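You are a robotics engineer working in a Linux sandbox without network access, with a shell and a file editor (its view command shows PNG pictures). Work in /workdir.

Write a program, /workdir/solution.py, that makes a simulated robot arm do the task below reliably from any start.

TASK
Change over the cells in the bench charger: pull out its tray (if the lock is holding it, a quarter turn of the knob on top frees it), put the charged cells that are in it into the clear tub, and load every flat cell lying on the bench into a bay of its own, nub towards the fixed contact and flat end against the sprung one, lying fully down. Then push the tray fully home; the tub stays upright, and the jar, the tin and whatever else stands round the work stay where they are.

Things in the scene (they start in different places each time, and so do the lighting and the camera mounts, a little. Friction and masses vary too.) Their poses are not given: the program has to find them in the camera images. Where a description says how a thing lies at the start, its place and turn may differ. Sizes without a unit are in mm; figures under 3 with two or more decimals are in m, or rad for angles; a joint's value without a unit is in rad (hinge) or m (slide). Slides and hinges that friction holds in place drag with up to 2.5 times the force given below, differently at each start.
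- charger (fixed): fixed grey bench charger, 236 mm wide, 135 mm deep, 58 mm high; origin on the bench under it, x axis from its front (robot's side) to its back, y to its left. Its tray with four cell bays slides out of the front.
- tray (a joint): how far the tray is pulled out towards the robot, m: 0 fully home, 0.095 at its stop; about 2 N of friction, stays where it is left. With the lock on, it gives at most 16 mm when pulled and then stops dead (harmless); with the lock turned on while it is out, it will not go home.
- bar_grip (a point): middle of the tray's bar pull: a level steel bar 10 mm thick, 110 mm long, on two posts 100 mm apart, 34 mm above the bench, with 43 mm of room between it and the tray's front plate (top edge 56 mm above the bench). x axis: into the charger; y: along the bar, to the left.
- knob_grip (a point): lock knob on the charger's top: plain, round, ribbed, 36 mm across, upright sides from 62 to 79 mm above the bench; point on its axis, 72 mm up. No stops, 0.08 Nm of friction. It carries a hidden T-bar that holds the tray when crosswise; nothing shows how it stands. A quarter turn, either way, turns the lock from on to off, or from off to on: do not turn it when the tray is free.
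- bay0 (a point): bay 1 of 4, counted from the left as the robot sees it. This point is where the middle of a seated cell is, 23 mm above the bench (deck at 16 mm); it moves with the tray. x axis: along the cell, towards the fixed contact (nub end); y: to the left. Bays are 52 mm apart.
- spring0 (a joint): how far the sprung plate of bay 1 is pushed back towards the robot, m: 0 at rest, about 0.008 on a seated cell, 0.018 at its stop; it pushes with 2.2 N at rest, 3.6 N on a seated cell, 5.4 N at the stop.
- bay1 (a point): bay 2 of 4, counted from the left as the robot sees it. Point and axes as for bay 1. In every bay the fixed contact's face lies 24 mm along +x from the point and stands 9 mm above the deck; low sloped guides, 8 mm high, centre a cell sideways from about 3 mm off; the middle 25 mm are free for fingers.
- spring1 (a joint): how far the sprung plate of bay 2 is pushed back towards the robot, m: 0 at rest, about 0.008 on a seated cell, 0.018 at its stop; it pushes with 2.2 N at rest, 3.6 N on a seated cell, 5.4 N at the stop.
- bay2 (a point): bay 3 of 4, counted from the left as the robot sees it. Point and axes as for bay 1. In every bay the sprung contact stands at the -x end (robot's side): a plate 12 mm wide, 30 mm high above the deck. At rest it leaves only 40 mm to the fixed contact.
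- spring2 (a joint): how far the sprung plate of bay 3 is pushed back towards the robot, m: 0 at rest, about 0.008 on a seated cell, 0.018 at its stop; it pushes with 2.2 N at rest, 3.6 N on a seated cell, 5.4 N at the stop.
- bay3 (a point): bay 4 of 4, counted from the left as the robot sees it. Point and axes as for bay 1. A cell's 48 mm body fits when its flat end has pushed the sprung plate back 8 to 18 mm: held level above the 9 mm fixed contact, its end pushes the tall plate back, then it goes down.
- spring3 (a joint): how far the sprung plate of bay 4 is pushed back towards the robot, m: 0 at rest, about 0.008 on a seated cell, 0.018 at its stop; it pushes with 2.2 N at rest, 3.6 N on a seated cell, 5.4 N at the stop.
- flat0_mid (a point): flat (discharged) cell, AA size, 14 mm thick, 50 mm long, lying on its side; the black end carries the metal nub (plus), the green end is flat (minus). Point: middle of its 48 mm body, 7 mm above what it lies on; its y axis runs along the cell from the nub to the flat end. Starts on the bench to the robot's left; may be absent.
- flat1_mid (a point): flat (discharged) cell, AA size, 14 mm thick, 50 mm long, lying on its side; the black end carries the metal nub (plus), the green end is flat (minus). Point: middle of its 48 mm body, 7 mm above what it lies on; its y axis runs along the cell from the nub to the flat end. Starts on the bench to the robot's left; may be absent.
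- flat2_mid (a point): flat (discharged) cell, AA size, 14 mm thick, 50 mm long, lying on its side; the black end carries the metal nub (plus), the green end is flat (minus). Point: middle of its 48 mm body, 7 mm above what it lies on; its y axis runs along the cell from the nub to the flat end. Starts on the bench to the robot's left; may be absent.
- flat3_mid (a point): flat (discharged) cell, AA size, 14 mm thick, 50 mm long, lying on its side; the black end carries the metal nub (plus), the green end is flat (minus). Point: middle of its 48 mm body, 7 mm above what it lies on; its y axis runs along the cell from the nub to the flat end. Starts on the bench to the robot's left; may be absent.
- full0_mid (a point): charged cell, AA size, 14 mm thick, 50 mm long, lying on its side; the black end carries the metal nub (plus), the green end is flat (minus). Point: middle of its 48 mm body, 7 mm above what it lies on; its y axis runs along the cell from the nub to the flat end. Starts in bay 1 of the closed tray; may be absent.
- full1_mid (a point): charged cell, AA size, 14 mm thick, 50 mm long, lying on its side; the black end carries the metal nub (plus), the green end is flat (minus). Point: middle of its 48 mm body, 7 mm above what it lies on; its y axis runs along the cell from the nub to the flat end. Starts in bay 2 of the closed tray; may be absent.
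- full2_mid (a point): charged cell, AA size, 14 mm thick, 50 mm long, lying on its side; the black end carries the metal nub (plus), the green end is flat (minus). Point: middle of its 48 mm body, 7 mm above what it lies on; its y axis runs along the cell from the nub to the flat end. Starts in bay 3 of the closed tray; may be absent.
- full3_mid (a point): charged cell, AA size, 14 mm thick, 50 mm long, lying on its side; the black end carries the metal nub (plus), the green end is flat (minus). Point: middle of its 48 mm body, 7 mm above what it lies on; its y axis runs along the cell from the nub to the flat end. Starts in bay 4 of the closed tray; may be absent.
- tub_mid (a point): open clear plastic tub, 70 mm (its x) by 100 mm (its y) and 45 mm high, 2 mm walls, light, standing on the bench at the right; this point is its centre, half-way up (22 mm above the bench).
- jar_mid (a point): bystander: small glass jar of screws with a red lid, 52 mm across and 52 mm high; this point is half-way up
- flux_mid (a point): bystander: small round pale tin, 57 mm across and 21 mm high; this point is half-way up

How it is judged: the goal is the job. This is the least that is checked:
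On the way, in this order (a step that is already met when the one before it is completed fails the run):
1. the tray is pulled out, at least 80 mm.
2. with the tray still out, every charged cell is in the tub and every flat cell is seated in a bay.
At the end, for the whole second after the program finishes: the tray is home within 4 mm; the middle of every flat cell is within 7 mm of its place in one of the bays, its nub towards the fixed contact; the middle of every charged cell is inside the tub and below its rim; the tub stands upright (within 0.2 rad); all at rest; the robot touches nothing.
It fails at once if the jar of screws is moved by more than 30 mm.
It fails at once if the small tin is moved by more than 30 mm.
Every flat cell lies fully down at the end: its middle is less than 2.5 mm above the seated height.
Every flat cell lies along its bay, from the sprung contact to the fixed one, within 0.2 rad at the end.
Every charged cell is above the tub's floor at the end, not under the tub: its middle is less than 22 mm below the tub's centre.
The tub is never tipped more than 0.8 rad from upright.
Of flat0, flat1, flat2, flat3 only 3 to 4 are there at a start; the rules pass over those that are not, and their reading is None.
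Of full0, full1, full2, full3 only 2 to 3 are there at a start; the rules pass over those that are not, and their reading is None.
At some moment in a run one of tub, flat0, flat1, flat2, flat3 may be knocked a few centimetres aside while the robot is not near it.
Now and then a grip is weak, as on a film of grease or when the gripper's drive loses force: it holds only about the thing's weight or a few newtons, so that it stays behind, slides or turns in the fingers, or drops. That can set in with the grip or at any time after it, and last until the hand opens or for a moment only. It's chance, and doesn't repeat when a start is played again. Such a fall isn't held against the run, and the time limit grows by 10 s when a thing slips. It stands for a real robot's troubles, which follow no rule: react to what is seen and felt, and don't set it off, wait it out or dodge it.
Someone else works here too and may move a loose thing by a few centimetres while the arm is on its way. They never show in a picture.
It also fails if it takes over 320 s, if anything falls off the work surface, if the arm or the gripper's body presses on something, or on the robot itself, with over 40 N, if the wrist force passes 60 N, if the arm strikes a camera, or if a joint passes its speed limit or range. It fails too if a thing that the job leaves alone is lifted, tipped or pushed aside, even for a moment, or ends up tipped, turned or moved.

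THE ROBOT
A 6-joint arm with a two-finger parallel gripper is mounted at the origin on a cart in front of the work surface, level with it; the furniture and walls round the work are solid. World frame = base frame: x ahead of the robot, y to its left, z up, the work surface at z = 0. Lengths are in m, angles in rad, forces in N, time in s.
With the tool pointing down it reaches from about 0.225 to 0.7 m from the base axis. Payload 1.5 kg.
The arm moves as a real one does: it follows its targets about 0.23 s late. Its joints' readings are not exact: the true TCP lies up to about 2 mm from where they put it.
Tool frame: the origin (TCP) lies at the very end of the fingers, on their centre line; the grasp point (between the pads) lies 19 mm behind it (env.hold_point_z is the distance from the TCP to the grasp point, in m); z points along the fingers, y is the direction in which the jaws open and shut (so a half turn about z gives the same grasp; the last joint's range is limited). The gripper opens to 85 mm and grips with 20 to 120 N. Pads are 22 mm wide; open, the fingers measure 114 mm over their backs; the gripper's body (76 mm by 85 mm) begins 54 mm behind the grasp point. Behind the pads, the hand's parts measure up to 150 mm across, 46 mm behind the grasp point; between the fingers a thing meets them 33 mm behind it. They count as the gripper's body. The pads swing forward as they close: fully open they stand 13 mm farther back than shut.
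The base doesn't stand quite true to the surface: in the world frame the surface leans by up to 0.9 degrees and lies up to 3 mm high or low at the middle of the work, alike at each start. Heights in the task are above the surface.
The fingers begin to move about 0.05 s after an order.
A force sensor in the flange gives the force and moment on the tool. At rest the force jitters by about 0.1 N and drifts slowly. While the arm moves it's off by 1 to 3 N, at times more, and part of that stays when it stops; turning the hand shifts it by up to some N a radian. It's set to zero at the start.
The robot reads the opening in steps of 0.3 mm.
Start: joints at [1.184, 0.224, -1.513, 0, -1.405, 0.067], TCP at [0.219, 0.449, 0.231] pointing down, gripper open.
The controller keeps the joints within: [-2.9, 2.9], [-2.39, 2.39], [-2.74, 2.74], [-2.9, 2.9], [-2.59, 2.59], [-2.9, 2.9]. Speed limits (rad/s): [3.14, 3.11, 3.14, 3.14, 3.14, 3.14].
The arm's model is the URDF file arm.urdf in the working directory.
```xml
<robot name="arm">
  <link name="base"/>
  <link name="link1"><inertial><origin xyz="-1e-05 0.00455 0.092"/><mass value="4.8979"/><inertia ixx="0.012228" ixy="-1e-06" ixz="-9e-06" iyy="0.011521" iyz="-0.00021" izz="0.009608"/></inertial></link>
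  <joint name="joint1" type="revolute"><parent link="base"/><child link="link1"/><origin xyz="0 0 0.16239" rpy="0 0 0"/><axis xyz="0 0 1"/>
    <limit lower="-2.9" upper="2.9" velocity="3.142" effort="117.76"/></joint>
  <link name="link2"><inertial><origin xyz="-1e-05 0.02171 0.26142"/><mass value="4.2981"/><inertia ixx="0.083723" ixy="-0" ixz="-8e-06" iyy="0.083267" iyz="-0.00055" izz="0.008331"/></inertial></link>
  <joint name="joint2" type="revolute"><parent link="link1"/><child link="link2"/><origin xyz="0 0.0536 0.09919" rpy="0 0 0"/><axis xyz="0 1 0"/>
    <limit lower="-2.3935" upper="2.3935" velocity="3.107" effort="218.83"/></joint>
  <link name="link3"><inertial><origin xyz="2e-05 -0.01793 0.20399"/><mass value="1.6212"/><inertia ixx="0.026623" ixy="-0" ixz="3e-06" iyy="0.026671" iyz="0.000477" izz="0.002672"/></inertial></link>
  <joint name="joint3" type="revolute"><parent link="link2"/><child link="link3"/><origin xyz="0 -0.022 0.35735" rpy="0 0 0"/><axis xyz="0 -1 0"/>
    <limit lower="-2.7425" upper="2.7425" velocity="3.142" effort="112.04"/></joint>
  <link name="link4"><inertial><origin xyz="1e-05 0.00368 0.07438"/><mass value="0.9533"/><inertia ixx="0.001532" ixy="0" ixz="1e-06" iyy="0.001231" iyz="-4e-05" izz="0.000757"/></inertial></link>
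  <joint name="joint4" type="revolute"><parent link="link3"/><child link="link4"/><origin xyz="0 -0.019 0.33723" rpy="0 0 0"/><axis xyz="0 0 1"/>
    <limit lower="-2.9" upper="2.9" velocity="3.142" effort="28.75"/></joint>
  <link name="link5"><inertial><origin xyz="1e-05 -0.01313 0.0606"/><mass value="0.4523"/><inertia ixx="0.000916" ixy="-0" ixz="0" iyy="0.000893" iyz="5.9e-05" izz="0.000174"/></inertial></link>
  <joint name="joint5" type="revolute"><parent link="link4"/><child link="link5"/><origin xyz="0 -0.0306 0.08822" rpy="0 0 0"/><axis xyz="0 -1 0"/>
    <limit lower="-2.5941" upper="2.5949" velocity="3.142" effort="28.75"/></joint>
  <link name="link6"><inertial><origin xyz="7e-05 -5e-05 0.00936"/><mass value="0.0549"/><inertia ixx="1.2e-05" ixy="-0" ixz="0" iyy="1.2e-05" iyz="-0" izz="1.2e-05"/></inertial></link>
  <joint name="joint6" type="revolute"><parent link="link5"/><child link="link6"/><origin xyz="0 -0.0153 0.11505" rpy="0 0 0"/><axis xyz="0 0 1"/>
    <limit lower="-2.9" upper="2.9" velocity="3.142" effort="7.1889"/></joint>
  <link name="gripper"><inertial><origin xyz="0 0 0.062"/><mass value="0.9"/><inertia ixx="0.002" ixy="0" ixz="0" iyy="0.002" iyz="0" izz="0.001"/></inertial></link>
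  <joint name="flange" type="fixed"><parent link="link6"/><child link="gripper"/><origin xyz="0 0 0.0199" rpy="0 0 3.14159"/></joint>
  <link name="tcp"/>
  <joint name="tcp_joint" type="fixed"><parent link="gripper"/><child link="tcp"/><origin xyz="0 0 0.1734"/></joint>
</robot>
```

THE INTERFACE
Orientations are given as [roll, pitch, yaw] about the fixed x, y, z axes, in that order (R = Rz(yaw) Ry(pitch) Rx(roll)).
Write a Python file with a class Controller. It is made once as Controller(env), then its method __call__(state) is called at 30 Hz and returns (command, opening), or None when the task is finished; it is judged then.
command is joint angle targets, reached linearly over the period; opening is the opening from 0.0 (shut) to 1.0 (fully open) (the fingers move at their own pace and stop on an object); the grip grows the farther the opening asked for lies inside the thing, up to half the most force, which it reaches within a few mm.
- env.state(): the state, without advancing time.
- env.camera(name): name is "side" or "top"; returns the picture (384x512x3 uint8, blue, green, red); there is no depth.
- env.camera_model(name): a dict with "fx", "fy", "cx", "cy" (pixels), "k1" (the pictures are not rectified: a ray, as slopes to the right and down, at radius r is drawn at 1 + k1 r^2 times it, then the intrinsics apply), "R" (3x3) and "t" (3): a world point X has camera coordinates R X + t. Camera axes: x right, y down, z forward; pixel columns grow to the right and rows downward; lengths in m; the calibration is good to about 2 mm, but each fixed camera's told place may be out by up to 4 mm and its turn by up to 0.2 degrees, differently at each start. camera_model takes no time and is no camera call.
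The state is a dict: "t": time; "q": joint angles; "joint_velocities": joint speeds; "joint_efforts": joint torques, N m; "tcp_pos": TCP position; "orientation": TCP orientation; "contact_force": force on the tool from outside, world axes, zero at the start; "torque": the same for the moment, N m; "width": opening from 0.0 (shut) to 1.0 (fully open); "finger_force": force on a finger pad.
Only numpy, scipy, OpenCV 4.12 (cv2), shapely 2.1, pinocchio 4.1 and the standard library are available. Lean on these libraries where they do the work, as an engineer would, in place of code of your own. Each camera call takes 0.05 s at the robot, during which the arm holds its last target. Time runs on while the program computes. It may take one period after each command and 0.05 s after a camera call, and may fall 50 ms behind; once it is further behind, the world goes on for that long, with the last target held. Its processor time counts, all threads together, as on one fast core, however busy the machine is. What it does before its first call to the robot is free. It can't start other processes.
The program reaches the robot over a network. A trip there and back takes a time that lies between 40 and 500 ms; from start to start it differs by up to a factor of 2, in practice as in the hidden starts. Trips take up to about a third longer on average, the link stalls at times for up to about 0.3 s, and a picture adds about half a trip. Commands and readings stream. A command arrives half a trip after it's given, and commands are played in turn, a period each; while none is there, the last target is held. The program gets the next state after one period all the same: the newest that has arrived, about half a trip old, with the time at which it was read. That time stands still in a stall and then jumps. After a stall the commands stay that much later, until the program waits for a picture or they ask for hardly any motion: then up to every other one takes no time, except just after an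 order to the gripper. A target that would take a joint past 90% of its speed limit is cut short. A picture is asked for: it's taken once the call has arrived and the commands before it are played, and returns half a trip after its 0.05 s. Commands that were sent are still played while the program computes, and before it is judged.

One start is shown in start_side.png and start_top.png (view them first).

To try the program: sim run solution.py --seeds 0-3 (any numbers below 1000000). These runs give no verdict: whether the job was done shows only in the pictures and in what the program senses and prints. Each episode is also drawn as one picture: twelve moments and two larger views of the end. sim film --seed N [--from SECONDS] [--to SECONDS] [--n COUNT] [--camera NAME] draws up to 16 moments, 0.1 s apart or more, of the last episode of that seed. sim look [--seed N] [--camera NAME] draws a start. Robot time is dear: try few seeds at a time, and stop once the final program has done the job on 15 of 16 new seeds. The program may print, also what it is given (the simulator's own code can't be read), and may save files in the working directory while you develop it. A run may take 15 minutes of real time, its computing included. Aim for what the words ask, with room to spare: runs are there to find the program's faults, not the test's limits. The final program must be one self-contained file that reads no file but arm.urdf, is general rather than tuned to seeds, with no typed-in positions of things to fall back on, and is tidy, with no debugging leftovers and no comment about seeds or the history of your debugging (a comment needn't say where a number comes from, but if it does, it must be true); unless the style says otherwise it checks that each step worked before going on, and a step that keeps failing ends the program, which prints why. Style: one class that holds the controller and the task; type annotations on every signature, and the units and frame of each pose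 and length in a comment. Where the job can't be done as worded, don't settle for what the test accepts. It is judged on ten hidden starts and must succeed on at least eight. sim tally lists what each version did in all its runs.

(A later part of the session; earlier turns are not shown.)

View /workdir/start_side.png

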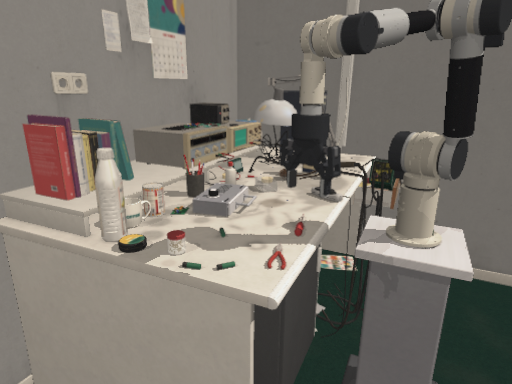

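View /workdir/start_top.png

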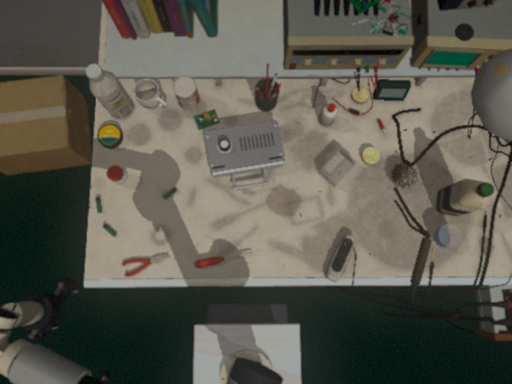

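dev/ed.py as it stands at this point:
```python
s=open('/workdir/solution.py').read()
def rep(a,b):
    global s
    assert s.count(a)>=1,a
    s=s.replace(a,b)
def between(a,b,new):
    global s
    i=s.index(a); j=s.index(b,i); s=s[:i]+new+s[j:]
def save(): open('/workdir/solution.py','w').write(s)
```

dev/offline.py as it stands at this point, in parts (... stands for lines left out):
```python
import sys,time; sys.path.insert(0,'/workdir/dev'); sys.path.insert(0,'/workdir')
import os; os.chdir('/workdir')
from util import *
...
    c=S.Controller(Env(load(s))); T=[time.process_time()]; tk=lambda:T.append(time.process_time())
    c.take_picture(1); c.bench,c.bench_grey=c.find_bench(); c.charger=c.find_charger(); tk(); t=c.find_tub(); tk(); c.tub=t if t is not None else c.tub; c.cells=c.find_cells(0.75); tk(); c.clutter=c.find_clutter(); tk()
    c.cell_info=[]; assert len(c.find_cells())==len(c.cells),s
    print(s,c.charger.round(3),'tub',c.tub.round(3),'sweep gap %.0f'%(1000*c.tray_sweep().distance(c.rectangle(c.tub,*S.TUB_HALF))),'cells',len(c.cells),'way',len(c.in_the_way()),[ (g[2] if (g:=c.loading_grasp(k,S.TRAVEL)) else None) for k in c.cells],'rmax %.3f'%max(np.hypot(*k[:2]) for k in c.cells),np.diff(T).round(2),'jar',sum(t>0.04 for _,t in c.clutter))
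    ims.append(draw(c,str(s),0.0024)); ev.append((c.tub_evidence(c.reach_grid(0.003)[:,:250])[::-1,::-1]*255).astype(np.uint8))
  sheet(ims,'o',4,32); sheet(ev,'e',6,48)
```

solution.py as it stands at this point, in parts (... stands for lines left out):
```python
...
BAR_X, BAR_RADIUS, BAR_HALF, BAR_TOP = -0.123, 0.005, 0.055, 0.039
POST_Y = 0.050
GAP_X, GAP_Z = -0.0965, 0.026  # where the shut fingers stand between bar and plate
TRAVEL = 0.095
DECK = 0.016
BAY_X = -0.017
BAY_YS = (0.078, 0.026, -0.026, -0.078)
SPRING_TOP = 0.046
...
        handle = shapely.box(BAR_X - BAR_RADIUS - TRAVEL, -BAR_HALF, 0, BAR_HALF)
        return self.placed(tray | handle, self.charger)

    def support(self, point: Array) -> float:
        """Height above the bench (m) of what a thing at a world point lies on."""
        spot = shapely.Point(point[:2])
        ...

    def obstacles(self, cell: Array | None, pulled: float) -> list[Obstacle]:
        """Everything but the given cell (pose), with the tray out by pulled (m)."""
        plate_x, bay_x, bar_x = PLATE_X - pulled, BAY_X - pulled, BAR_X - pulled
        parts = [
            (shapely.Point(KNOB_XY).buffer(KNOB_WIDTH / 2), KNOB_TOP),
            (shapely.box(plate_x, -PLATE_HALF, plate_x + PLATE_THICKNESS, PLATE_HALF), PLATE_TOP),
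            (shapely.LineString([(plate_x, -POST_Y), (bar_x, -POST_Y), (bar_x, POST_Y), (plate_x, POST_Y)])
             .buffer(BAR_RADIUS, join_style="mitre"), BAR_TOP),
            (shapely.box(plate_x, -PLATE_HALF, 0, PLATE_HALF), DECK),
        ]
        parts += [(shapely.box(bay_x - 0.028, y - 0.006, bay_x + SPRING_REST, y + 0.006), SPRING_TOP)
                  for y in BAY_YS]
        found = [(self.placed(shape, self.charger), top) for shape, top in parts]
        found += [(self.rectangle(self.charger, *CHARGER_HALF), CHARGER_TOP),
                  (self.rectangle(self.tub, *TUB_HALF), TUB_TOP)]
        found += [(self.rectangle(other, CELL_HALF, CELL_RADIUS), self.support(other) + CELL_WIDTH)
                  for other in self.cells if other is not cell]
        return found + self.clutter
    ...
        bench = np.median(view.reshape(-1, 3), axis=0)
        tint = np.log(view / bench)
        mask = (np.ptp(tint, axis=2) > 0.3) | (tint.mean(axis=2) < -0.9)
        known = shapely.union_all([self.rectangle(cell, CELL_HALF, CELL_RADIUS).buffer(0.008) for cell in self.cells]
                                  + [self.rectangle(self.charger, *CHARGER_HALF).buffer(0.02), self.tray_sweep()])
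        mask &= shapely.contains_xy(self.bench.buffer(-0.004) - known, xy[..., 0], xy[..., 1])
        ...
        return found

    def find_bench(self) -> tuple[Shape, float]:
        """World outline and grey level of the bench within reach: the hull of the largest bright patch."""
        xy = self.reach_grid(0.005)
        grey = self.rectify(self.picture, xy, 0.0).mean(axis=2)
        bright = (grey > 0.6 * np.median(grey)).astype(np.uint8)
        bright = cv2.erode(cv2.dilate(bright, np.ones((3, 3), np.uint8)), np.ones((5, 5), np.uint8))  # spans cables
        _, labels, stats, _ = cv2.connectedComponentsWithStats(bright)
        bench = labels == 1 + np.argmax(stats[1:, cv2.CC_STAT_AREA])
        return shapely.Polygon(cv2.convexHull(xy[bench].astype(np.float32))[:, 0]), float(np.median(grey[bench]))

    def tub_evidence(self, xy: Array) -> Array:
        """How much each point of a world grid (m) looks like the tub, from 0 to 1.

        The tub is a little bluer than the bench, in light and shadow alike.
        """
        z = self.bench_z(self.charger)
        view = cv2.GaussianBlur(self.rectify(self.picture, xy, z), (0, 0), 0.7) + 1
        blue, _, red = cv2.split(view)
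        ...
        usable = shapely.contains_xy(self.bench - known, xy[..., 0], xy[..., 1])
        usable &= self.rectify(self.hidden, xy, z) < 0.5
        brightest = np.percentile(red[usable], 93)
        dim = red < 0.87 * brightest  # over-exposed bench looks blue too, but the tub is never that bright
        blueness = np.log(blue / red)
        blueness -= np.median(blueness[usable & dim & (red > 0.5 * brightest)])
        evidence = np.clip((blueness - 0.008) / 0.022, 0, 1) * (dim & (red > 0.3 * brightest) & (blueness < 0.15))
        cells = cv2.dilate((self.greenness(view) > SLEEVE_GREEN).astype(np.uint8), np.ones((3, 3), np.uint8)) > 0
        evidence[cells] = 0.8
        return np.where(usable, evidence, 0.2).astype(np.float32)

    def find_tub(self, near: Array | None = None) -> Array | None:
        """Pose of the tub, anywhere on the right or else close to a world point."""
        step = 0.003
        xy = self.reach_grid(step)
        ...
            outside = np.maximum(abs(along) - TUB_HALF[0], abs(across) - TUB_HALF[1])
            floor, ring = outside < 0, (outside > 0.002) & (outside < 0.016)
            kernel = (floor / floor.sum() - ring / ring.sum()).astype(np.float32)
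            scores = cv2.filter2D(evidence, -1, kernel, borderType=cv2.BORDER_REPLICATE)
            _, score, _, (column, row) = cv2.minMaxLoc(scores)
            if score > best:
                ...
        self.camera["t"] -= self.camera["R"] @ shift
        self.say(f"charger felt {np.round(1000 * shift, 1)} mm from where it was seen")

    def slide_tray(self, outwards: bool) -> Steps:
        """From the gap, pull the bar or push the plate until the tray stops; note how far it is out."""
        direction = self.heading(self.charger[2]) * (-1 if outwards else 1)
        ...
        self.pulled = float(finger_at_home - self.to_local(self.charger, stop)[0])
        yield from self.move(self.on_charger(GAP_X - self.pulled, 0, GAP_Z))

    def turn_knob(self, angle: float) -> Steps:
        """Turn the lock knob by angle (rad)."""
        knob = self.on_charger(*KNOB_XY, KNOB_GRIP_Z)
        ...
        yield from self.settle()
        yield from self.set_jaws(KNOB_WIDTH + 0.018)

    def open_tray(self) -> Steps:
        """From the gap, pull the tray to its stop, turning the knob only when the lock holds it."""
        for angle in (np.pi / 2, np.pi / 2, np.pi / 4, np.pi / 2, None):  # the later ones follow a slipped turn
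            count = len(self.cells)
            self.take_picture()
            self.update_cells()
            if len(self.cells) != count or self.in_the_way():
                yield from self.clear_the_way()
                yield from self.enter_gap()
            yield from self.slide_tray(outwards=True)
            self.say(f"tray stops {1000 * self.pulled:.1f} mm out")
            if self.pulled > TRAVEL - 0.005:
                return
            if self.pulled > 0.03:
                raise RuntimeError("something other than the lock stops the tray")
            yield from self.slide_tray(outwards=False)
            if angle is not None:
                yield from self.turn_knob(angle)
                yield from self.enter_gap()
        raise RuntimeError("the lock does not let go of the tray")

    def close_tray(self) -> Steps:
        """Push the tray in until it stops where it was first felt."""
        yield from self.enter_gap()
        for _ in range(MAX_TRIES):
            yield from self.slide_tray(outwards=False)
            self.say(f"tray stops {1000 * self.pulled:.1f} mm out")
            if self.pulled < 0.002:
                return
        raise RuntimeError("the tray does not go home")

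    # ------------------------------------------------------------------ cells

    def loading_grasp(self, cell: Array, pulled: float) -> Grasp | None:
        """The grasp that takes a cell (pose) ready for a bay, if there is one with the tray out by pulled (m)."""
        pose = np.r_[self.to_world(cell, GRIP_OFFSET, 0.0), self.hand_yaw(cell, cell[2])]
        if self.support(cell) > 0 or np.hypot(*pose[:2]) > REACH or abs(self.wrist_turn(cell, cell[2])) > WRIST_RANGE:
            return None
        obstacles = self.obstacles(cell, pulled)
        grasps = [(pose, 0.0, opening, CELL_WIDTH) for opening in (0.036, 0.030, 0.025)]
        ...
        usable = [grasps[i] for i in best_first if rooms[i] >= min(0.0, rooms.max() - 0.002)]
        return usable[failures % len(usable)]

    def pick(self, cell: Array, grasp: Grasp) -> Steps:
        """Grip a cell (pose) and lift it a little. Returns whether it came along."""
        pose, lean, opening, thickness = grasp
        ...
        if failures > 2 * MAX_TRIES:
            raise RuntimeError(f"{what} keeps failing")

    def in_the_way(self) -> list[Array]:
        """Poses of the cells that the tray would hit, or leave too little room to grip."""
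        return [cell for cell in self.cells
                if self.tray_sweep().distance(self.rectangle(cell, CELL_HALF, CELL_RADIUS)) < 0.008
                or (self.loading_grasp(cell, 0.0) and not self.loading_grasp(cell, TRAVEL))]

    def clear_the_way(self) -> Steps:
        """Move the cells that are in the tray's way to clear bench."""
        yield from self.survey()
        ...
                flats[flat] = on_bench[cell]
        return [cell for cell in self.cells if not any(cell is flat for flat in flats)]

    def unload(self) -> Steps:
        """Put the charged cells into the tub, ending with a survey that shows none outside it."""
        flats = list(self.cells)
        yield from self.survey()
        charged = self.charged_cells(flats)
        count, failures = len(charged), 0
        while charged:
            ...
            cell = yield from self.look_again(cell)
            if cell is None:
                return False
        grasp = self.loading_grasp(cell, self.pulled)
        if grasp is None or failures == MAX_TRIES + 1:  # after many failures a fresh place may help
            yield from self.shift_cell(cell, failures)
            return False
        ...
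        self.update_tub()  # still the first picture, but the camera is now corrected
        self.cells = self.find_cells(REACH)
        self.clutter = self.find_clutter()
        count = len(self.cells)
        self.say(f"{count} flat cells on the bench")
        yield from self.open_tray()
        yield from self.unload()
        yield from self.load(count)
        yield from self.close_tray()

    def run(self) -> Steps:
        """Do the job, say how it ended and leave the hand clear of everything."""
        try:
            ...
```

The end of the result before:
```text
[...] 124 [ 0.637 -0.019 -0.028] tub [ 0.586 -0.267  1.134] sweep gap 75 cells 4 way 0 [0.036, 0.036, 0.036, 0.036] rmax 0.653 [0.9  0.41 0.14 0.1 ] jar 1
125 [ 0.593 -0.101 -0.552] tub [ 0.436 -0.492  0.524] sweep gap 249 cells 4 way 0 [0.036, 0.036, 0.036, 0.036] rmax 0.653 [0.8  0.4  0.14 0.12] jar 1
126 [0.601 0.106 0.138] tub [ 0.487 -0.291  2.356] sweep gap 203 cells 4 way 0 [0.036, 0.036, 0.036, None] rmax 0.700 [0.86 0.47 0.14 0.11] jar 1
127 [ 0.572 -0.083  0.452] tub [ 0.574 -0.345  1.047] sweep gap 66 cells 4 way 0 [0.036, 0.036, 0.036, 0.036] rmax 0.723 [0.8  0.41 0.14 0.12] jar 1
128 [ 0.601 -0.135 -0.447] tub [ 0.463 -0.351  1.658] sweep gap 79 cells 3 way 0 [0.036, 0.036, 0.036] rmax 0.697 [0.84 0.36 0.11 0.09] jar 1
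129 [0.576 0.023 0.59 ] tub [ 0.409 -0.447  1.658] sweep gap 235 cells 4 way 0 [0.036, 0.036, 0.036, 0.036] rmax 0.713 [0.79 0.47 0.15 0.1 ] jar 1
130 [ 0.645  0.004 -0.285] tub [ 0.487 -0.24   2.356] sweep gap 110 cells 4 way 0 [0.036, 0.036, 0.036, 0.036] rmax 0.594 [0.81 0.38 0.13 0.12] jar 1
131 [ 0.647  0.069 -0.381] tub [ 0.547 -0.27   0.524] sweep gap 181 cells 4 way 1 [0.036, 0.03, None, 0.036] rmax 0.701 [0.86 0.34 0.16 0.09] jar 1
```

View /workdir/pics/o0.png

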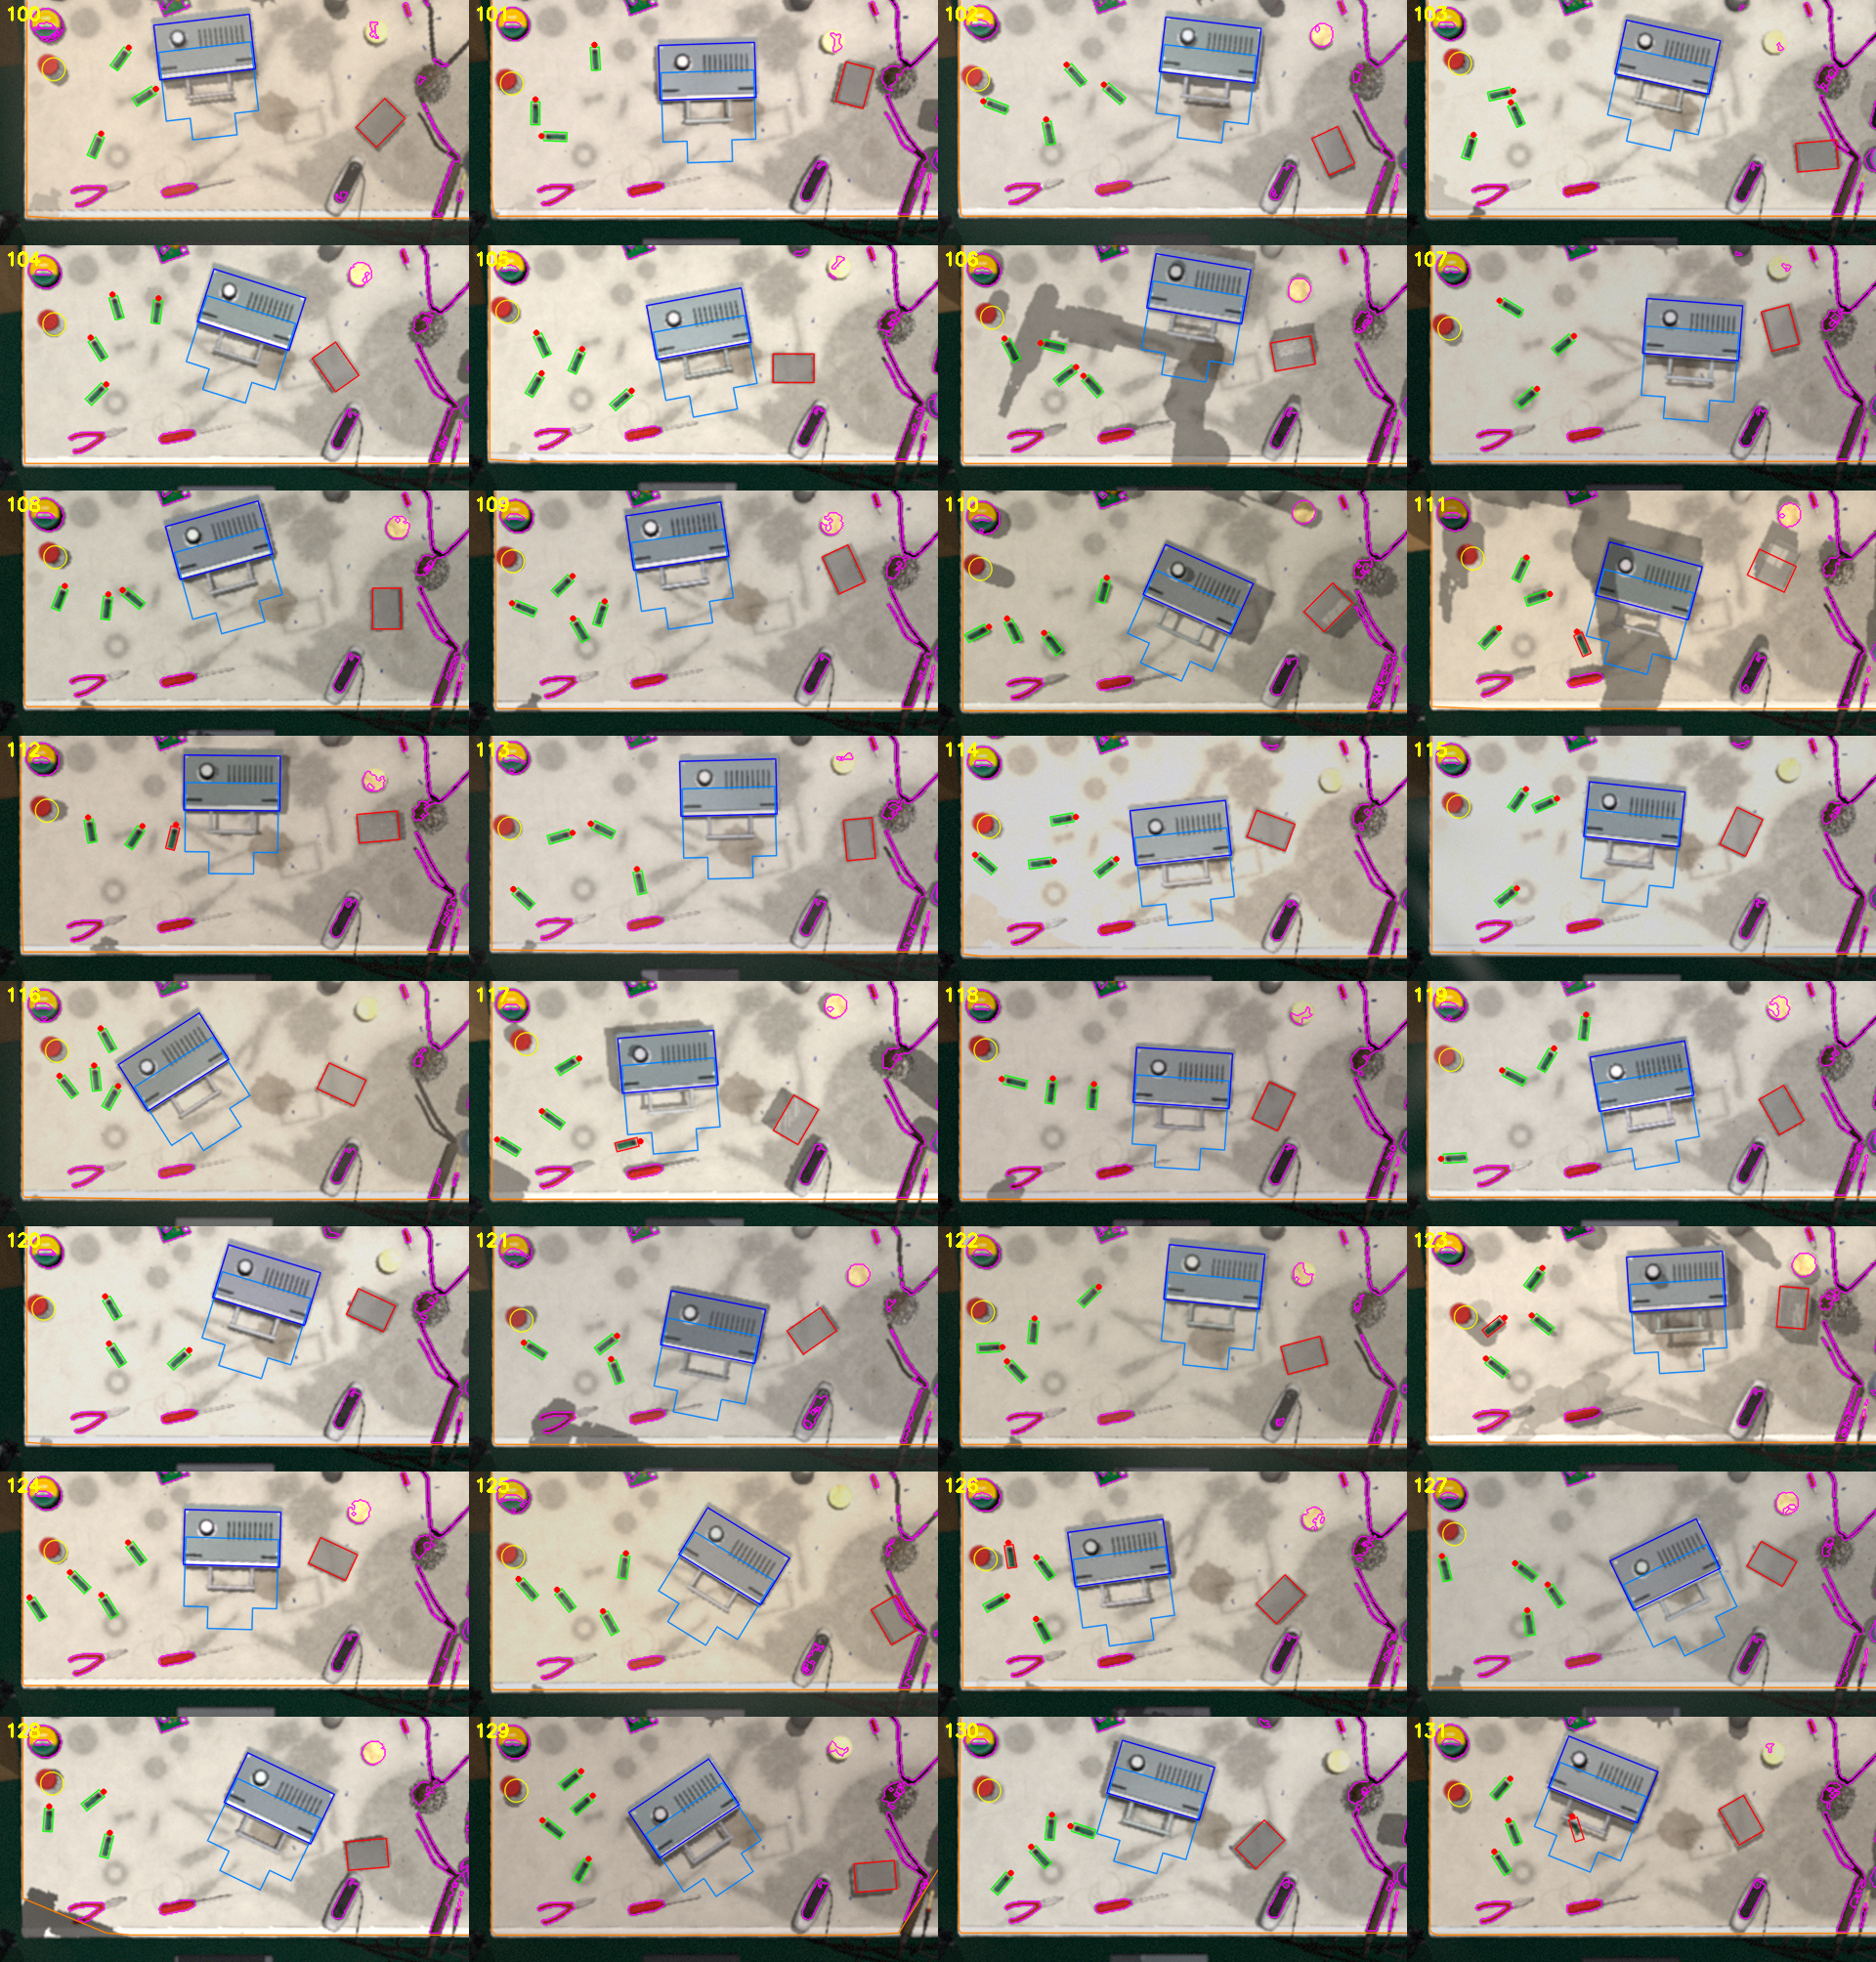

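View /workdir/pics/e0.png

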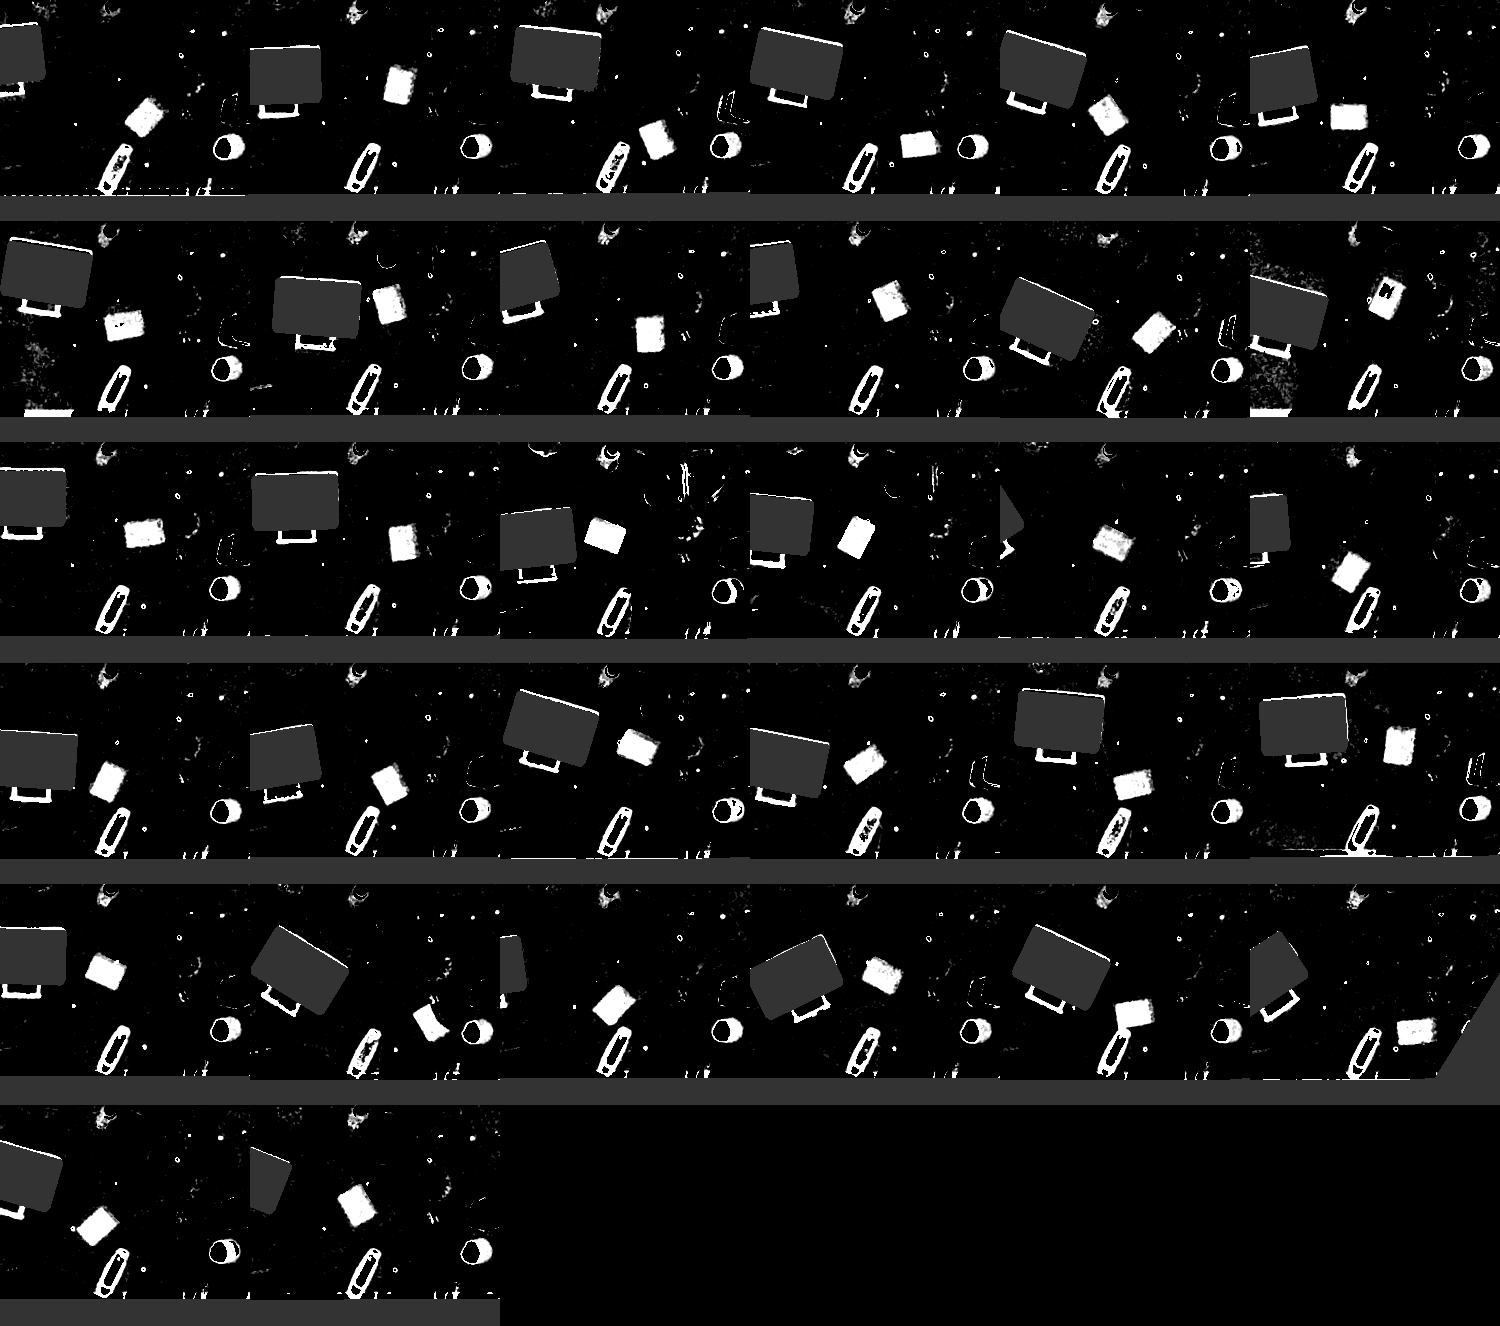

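```bash
cd /workdir; OMP_NUM_THREADS=1 python3 dev/offline.py 0 16 > dev/a0.txt; OMP_NUM_THREADS=1 python3 dev/offline.py 100 132 >> dev/a0.txt; python3 - <<'E'
import sys,re; sys.path.insert(0,'/workdir/dev')
from ed import *
rep('''the hull of the largest bright patch."""''','''the hull of the large bright patches."""''')
rep("grey > 0.6 * np.median(grey)","grey > 0.55 * np.median(grey)")
rep("bench = labels == 1 + np.argmax(stats[1:, cv2.CC_STAT_AREA])","bench = (labels > 0) & (stats[labels, cv2.CC_STAT_AREA] > 0.06 * labels.size)")
rep('''    def tub_evidence(self, xy: Array) -> Array:
        """How much each point of a world grid (m) looks like the tub, from 0 to 1.

        The tub is a little bluer than the bench, in light and shadow alike.
        """''','''    def tub_evidence(self, xy: Array) -> Array:
        """How much each point of a world grid (m) looks like the tub, from 0 to 1, in three layers.

        The tub is a little bluer than the bench, in light and shadow alike. Over-exposed bench looks
        blue too, so the layers leave out more or less of what is brightest.
        """''')
between("        dim = red < 0.87","    def find_tub",'''        blueness = np.log(blue / red)
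        blueness -= np.median(blueness[usable & (red > 0.5 * brightest) & (red < 0.87 * brightest)])
        bluish = np.clip((blueness - 0.008) / 0.022, 0, 1) * ((red > 0.3 * brightest) & (blueness < 0.15))
        evidence = np.dstack([bluish * (red < share * brightest) for share in (0.87, 0.95, 1.1)])
        evidence[cv2.dilate((self.greenness(view) > SLEEVE_GREEN).astype(np.uint8), np.ones((3, 3))) > 0] = 0.8
        evidence[~usable] = 0.2
        return evidence.astype(np.float32)

''')
rep("borderType=cv2.BORDER_REPLICATE)","borderType=cv2.BORDER_REPLICATE).max(axis=2)")
rep("TRAVEL = 0.095\n","TRAVEL = 0.095\nPART_TRAVEL = 0.074  # pushes a cell out from under the handle\n")
rep('''    def support(self''','''    def handle_outline(self, pulled: float) -> Shape:
        """World outline of the bar and its posts with the tray out by pulled (m)."""
        plate_x, bar_x = PLATE_X - pulled, BAR_X - pulled
        line = shapely.LineString([(plate_x, -POST_Y), (bar_x, -POST_Y), (bar_x, POST_Y), (plate_x, POST_Y)])
        return self.placed(line.buffer(BAR_RADIUS, join_style="mitre"), self.charger)

    def cell_outline(self, cell: Array) -> Shape:
        """World outline of a cell (pose)."""
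        return self.rectangle(cell, CELL_HALF, CELL_RADIUS)

    def support(self''')
rep("plate_x, bay_x, bar_x = PLATE_X - pulled, BAY_X - pulled, BAR_X - pulled","plate_x, bay_x = PLATE_X - pulled, BAY_X - pulled")
between("            (shapely.LineString([(plate_x","            (shapely.box(plate_x, -PLATE_HALF, 0","")
rep('''                  (self.rectangle(self.tub, *TUB_HALF), TUB_TOP)]''','''                  (self.handle_outline(pulled), BAR_TOP), (self.rectangle(self.tub, *TUB_HALF), TUB_TOP)]''')
rep("self.rectangle(other, CELL_HALF, CELL_RADIUS)","self.cell_outline(other)")
rep("self.rectangle(cell, CELL_HALF, CELL_RADIUS).buffer","self.cell_outline(cell).buffer")
rep("distance(self.rectangle(cell, CELL_HALF, CELL_RADIUS))","distance(self.cell_outline(cell))")
between("    def slide_tray","    def turn_knob",'''    def slide_tray(self, goal: float) -> Steps:
        """From the gap, pull the bar or push the plate until the tray stops or is out by goal (m)."""
        outwards = goal > self.pulled
        direction = self.heading(self.charger[2]) * (-1 if outwards else 1)
        way = abs(goal - self.pulled) + PLATE_X - PAD_HALF - GAP_X  # m, with the fingers' play in the gap
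        clear = (0.028 if outwards else 0.0, way - 0.003)  # the lock stops a pull early
        if 0 < goal < TRAVEL:
            yield from self.touch(direction, way, 11.0, clear)
            stop = self.state["tcp_pos"]
        else:
            stop = yield from self.must_touch("the tray's stop", direction, way + 0.015, 11.0, clear)
        finger_at_home = BAR_X + BAR_RADIUS + PAD_HALF if outwards else PLATE_X - PAD_HALF
        self.pulled = float(finger_at_home - self.to_local(self.charger, stop)[0])
        self.say(f"the tray is {1000 * self.pulled:.1f} mm out")
        yield from self.move(self.on_charger(GAP_X - self.pulled, 0, GAP_Z))

''')
between("    def open_tray","    # ------------------------------------------------------------------ cells",'''    def open_tray(self) -> Steps:
        """From the gap, pull the tray to its stop, turning the knob only when the lock holds it; then survey."""
        turns = [np.pi / 2, np.pi / 2, np.pi / 4, np.pi / 2]  # rad; the later ones follow a turn that slipped
        for _ in range(2 * MAX_TRIES):
            count = len(self.cells)
            self.take_picture()
            self.update_cells()
            if len(self.cells) != count or self.in_the_way():
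                yield from self.clear_the_way()
                yield from self.enter_gap()
            goal = PART_TRAVEL if any(map(self.is_trapped, self.cells)) else TRAVEL
            yield from self.slide_tray(goal)
            if self.pulled > TRAVEL - 0.005:
                yield from self.survey()
                return
            locked = self.pulled < 0.03
            if not locked and self.pulled < goal - 0.005:
                raise RuntimeError("something other than the lock stops the tray")
            if locked and not turns:
                raise RuntimeError("the lock does not let go of the tray")
            yield from self.slide_tray(0.0)
            if locked:
                yield from self.turn_knob(turns.pop(0))
            else:
                yield from self.survey()
            yield from self.enter_gap()
        raise RuntimeError("a cell stays trapped in front of the tray")

    def close_tray(self) -> Steps:
        """Push the tray in until it stops where it was first felt."""
        yield from self.enter_gap()
        for _ in range(MAX_TRIES):
            yield from self.slide_tray(0.0)
            if self.pulled < 0.002:
                return
        raise RuntimeError("the tray does not go home")

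''')
rep('''    def pick(self''','''    def is_trapped(self, cell: Array) -> bool:
        """Whether a cell (pose) in front of the tray lies under the handle or leaves the hand no room."""
        x, y = self.to_local(self.charger, cell)
        if not -0.075 < x + self.pulled - PLATE_X < 0 or abs(y) > PLATE_HALF:
            return False
        room = self.hand_room(self.any_grasp(cell, 0), TIP_GAP, self.obstacles(cell, self.pulled))
        return room < 0 or self.handle_outline(self.pulled).intersects(self.cell_outline(cell))

    def pick(self''')
between("    def in_the_way","    def clear_the_way",'''    def in_the_way(self) -> list[Array]:
        """Poses of the cells that can be lifted now and that the tray would hit or crowd."""
        return [cell for cell in self.cells if not self.is_trapped(cell)
                and (self.tray_sweep().distance(self.cell_outline(cell)) < 0.008
                     or (self.loading_grasp(cell, 0.0) and not self.loading_grasp(cell, TRAVEL)))]

''')
rep('''    def unload(self) -> Steps:
        """Put the charged cells into the tub, ending with a survey that shows none outside it."""
        flats = list(self.cells)
        yield from self.survey()
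''','''    def unload(self, flats: list[Array]) -> Steps:
        """Put all cells but the flats (poses) into the tub, ending with a survey that shows none outside it."""
''')
rep('''        grasp = self.loading_grasp(cell, self.pulled)
        if grasp is None or''','''        if self.is_trapped(cell):
            self.say("a cell is trapped in front of the tray: pushing the tray in to reach it")
            yield from self.close_tray()
            yield from self.open_tray()
            return False
        grasp = self.loading_grasp(cell, self.pulled)
        if grasp is None or''')
between("        count = len(self.cells)\n        self.say(f\"{count} flat","        yield from self.close_tray()\n\n    def run",'''        count = len(self.cells)
        yield from self.open_tray()
        flats = [cell for cell in self.cells if self.support(cell) == 0]
        yield from self.unload(flats)
        yield from self.load(max(count, len(flats)))
''')
save()
s=open('/workdir/dev/offline.py').read().replace("'way',len(c.in_the_way())","'way',len(c.in_the_way()),sum(map(c.is_trapped,c.cells))").replace("sheet(ev,'e',6,48)","sheet([e[...,0] for e in ev],'e',6,48)")
open('/workdir/dev/offline.py','w').write(s)
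E
OMP_NUM_THREADS=1 python3 dev/offline.py 0 16 > dev/a1.txt; OMP_NUM_THREADS=1 python3 dev/offline.py 100 132 >> dev/a1.txt; paste <(grep -o '^[0-9]*\|tub \[[^]]*\]' dev/a0.txt | paste - -) <(grep -o 'tub \[[^]]*\]\|cells . way . .' dev/a1.txt | paste - -); tail -1 dev/a1.txt
```

```text
0	tub [ 0.529 -0.267  1.134]	tub [ 0.529 -0.267  1.134]	cells 4 way 0 0
1	tub [ 0.517 -0.264  1.484]	tub [ 0.517 -0.264  1.484]	cells 3 way 0 0
2	tub [ 0.64  -0.312  1.92 ]	tub [ 0.64  -0.312  1.92 ]	cells 3 way 0 0
3	tub [ 0.496 -0.372  0.96 ]	tub [ 0.496 -0.372  0.96 ]	cells 3 way 0 0
4	tub [ 0.436 -0.468  2.967]	tub [ 0.436 -0.468  2.967]	cells 4 way 0 0
5	tub [ 0.385 -0.462  2.531]	tub [ 0.385 -0.462  2.531]	cells 3 way 0 0
6	tub [ 0.478 -0.237  0.524]	tub [ 0.478 -0.237  0.524]	cells 4 way 0 0
7	tub [ 0.451 -0.24   2.618]	tub [ 0.451 -0.24   2.618]	cells 3 way 0 0
8	tub [ 0.58  -0.339  1.658]	tub [ 0.58  -0.339  1.658]	cells 4 way 0 0
9	tub [ 0.511 -0.357  2.356]	tub [ 0.511 -0.357  2.356]	cells 4 way 0 0
10	tub [ 0.52  -0.357  1.484]	tub [ 0.52  -0.357  1.484]	cells 3 way 0 0
11	tub [ 0.442 -0.225  1.134]	tub [ 0.442 -0.225  1.134]	cells 3 way 0 0
12	tub [ 0.604 -0.384  2.618]	tub [ 0.604 -0.384  2.618]	cells 3 way 0 0
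13	tub [ 0.628 -0.309  2.007]	tub [ 0.628 -0.309  2.007]	cells 3 way 0 0
14	tub [ 0.598 -0.273  0.436]	tub [ 0.598 -0.273  0.436]	cells 4 way 0 0
15	tub [ 0.412 -0.423  2.531]	tub [ 0.412 -0.423  2.531]	cells 4 way 2 0
100	tub [ 0.499 -0.384  2.356]	tub [ 0.499 -0.384  2.356]	cells 3 way 0 0
101	tub [ 0.592 -0.396  2.88 ]	tub [ 0.592 -0.396  2.88 ]	cells 3 way 0 0
102	tub [ 0.43  -0.42   0.436]	tub [ 0.43  -0.42   0.436]	cells 4 way 0 0
103	tub [ 0.418 -0.456  1.658]	tub [ 0.418 -0.456  1.658]	cells 3 way 0 0
104	tub [ 0.502 -0.273  0.611]	tub [ 0.502 -0.273  0.611]	cells 4 way 0 0
105	tub [ 0.499 -0.246  1.571]	tub [ 0.499 -0.246  1.571]	cells 4 way 0 0
106	tub [ 0.535 -0.321  1.745]	tub [ 0.535 -0.321  1.745]	cells 4 way 0 0
107	tub [ 0.598 -0.366  0.262]	tub [ 0.598 -0.366  0.262]	cells 3 way 0 0
108	tub [ 0.511 -0.399  0.   ]	tub [ 0.511 -0.399  0.   ]	cells 3 way 0 0
109	tub [ 0.607 -0.369  0.436]	tub [ 0.607 -0.369  0.436]	cells 4 way 0 0
110	tub [ 0.514 -0.408  2.356]	tub [ 0.514 -0.408  2.356]	cells 4 way 0 0
111	tub [ 0.604 -0.345  1.134]	tub [ 0.616 -0.36   2.705]	cells 4 way 1 0
112	tub [ 0.577 -0.378  1.658]	tub [ 0.577 -0.378  1.658]	cells 3 way 1 0
113	tub [ 0.547 -0.408  0.087]	tub [ 0.547 -0.408  0.087]	cells 4 way 0 0
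114	tub [ 0.568 -0.267  1.222]	tub [ 0.568 -0.267  1.222]	cells 4 way 0 0
115	tub [ 0.565 -0.27   2.705]	tub [ 0.565 -0.27   2.705]	cells 3 way 0 0
116	tub [ 0.547 -0.288  1.134]	tub [ 0.547 -0.288  1.134]	cells 4 way 0 0
117	tub [ 0.46  -0.252  2.618]	tub [ 0.46  -0.252  2.618]	cells 4 way 1 0
118	tub [ 0.493 -0.273  2.705]	tub [ 0.493 -0.273  2.705]	cells 3 way 0 0
119	tub [ 0.484 -0.369  0.524]	tub [ 0.484 -0.369  0.524]	cells 4 way 0 0
120	tub [ 0.595 -0.36   1.134]	tub [ 0.595 -0.36   1.134]	cells 3 way 0 0
121	tub [ 0.544 -0.291  2.182]	tub [ 0.544 -0.291  2.182]	cells 3 way 0 0
122	tub [ 0.484 -0.348  1.833]	tub [ 0.484 -0.348  1.833]	cells 4 way 0 0
123	tub [ 0.601 -0.396  3.054]	tub [ 0.601 -0.396  3.054]	cells 4 way 0 0
124	tub [ 0.586 -0.267  1.134]	tub [ 0.586 -0.267  1.134]	cells 4 way 0 0
125	tub [ 0.436 -0.492  0.524]	tub [ 0.436 -0.492  0.524]	cells 4 way 0 0
126	tub [ 0.487 -0.291  2.356]	tub [ 0.487 -0.291  2.356]	cells 4 way 0 0
127	tub [ 0.574 -0.345  1.047]	tub [ 0.574 -0.345  1.047]	cells 4 way 0 0
128	tub [ 0.463 -0.351  1.658]	tub [ 0.463 -0.351  1.658]	cells 3 way 0 0
129	tub [ 0.409 -0.447  1.658]	tub [ 0.409 -0.447  1.658]	cells 4 way 0 0
130	tub [ 0.487 -0.24   2.356]	tub [ 0.487 -0.24   2.356]	cells 4 way 0 0
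131	tub [ 0.547 -0.27   0.524]	tub [ 0.547 -0.27   0.524]	cells 4 way 0 1
131 [ 0.647  0.069 -0.381] tub [ 0.547 -0.27   0.524] sweep gap 181 cells 4 way 0 1 [0.036, 0.03, None, 0.036] rmax 0.701 [0.81 0.96 0.15 0.09] jar 1
```

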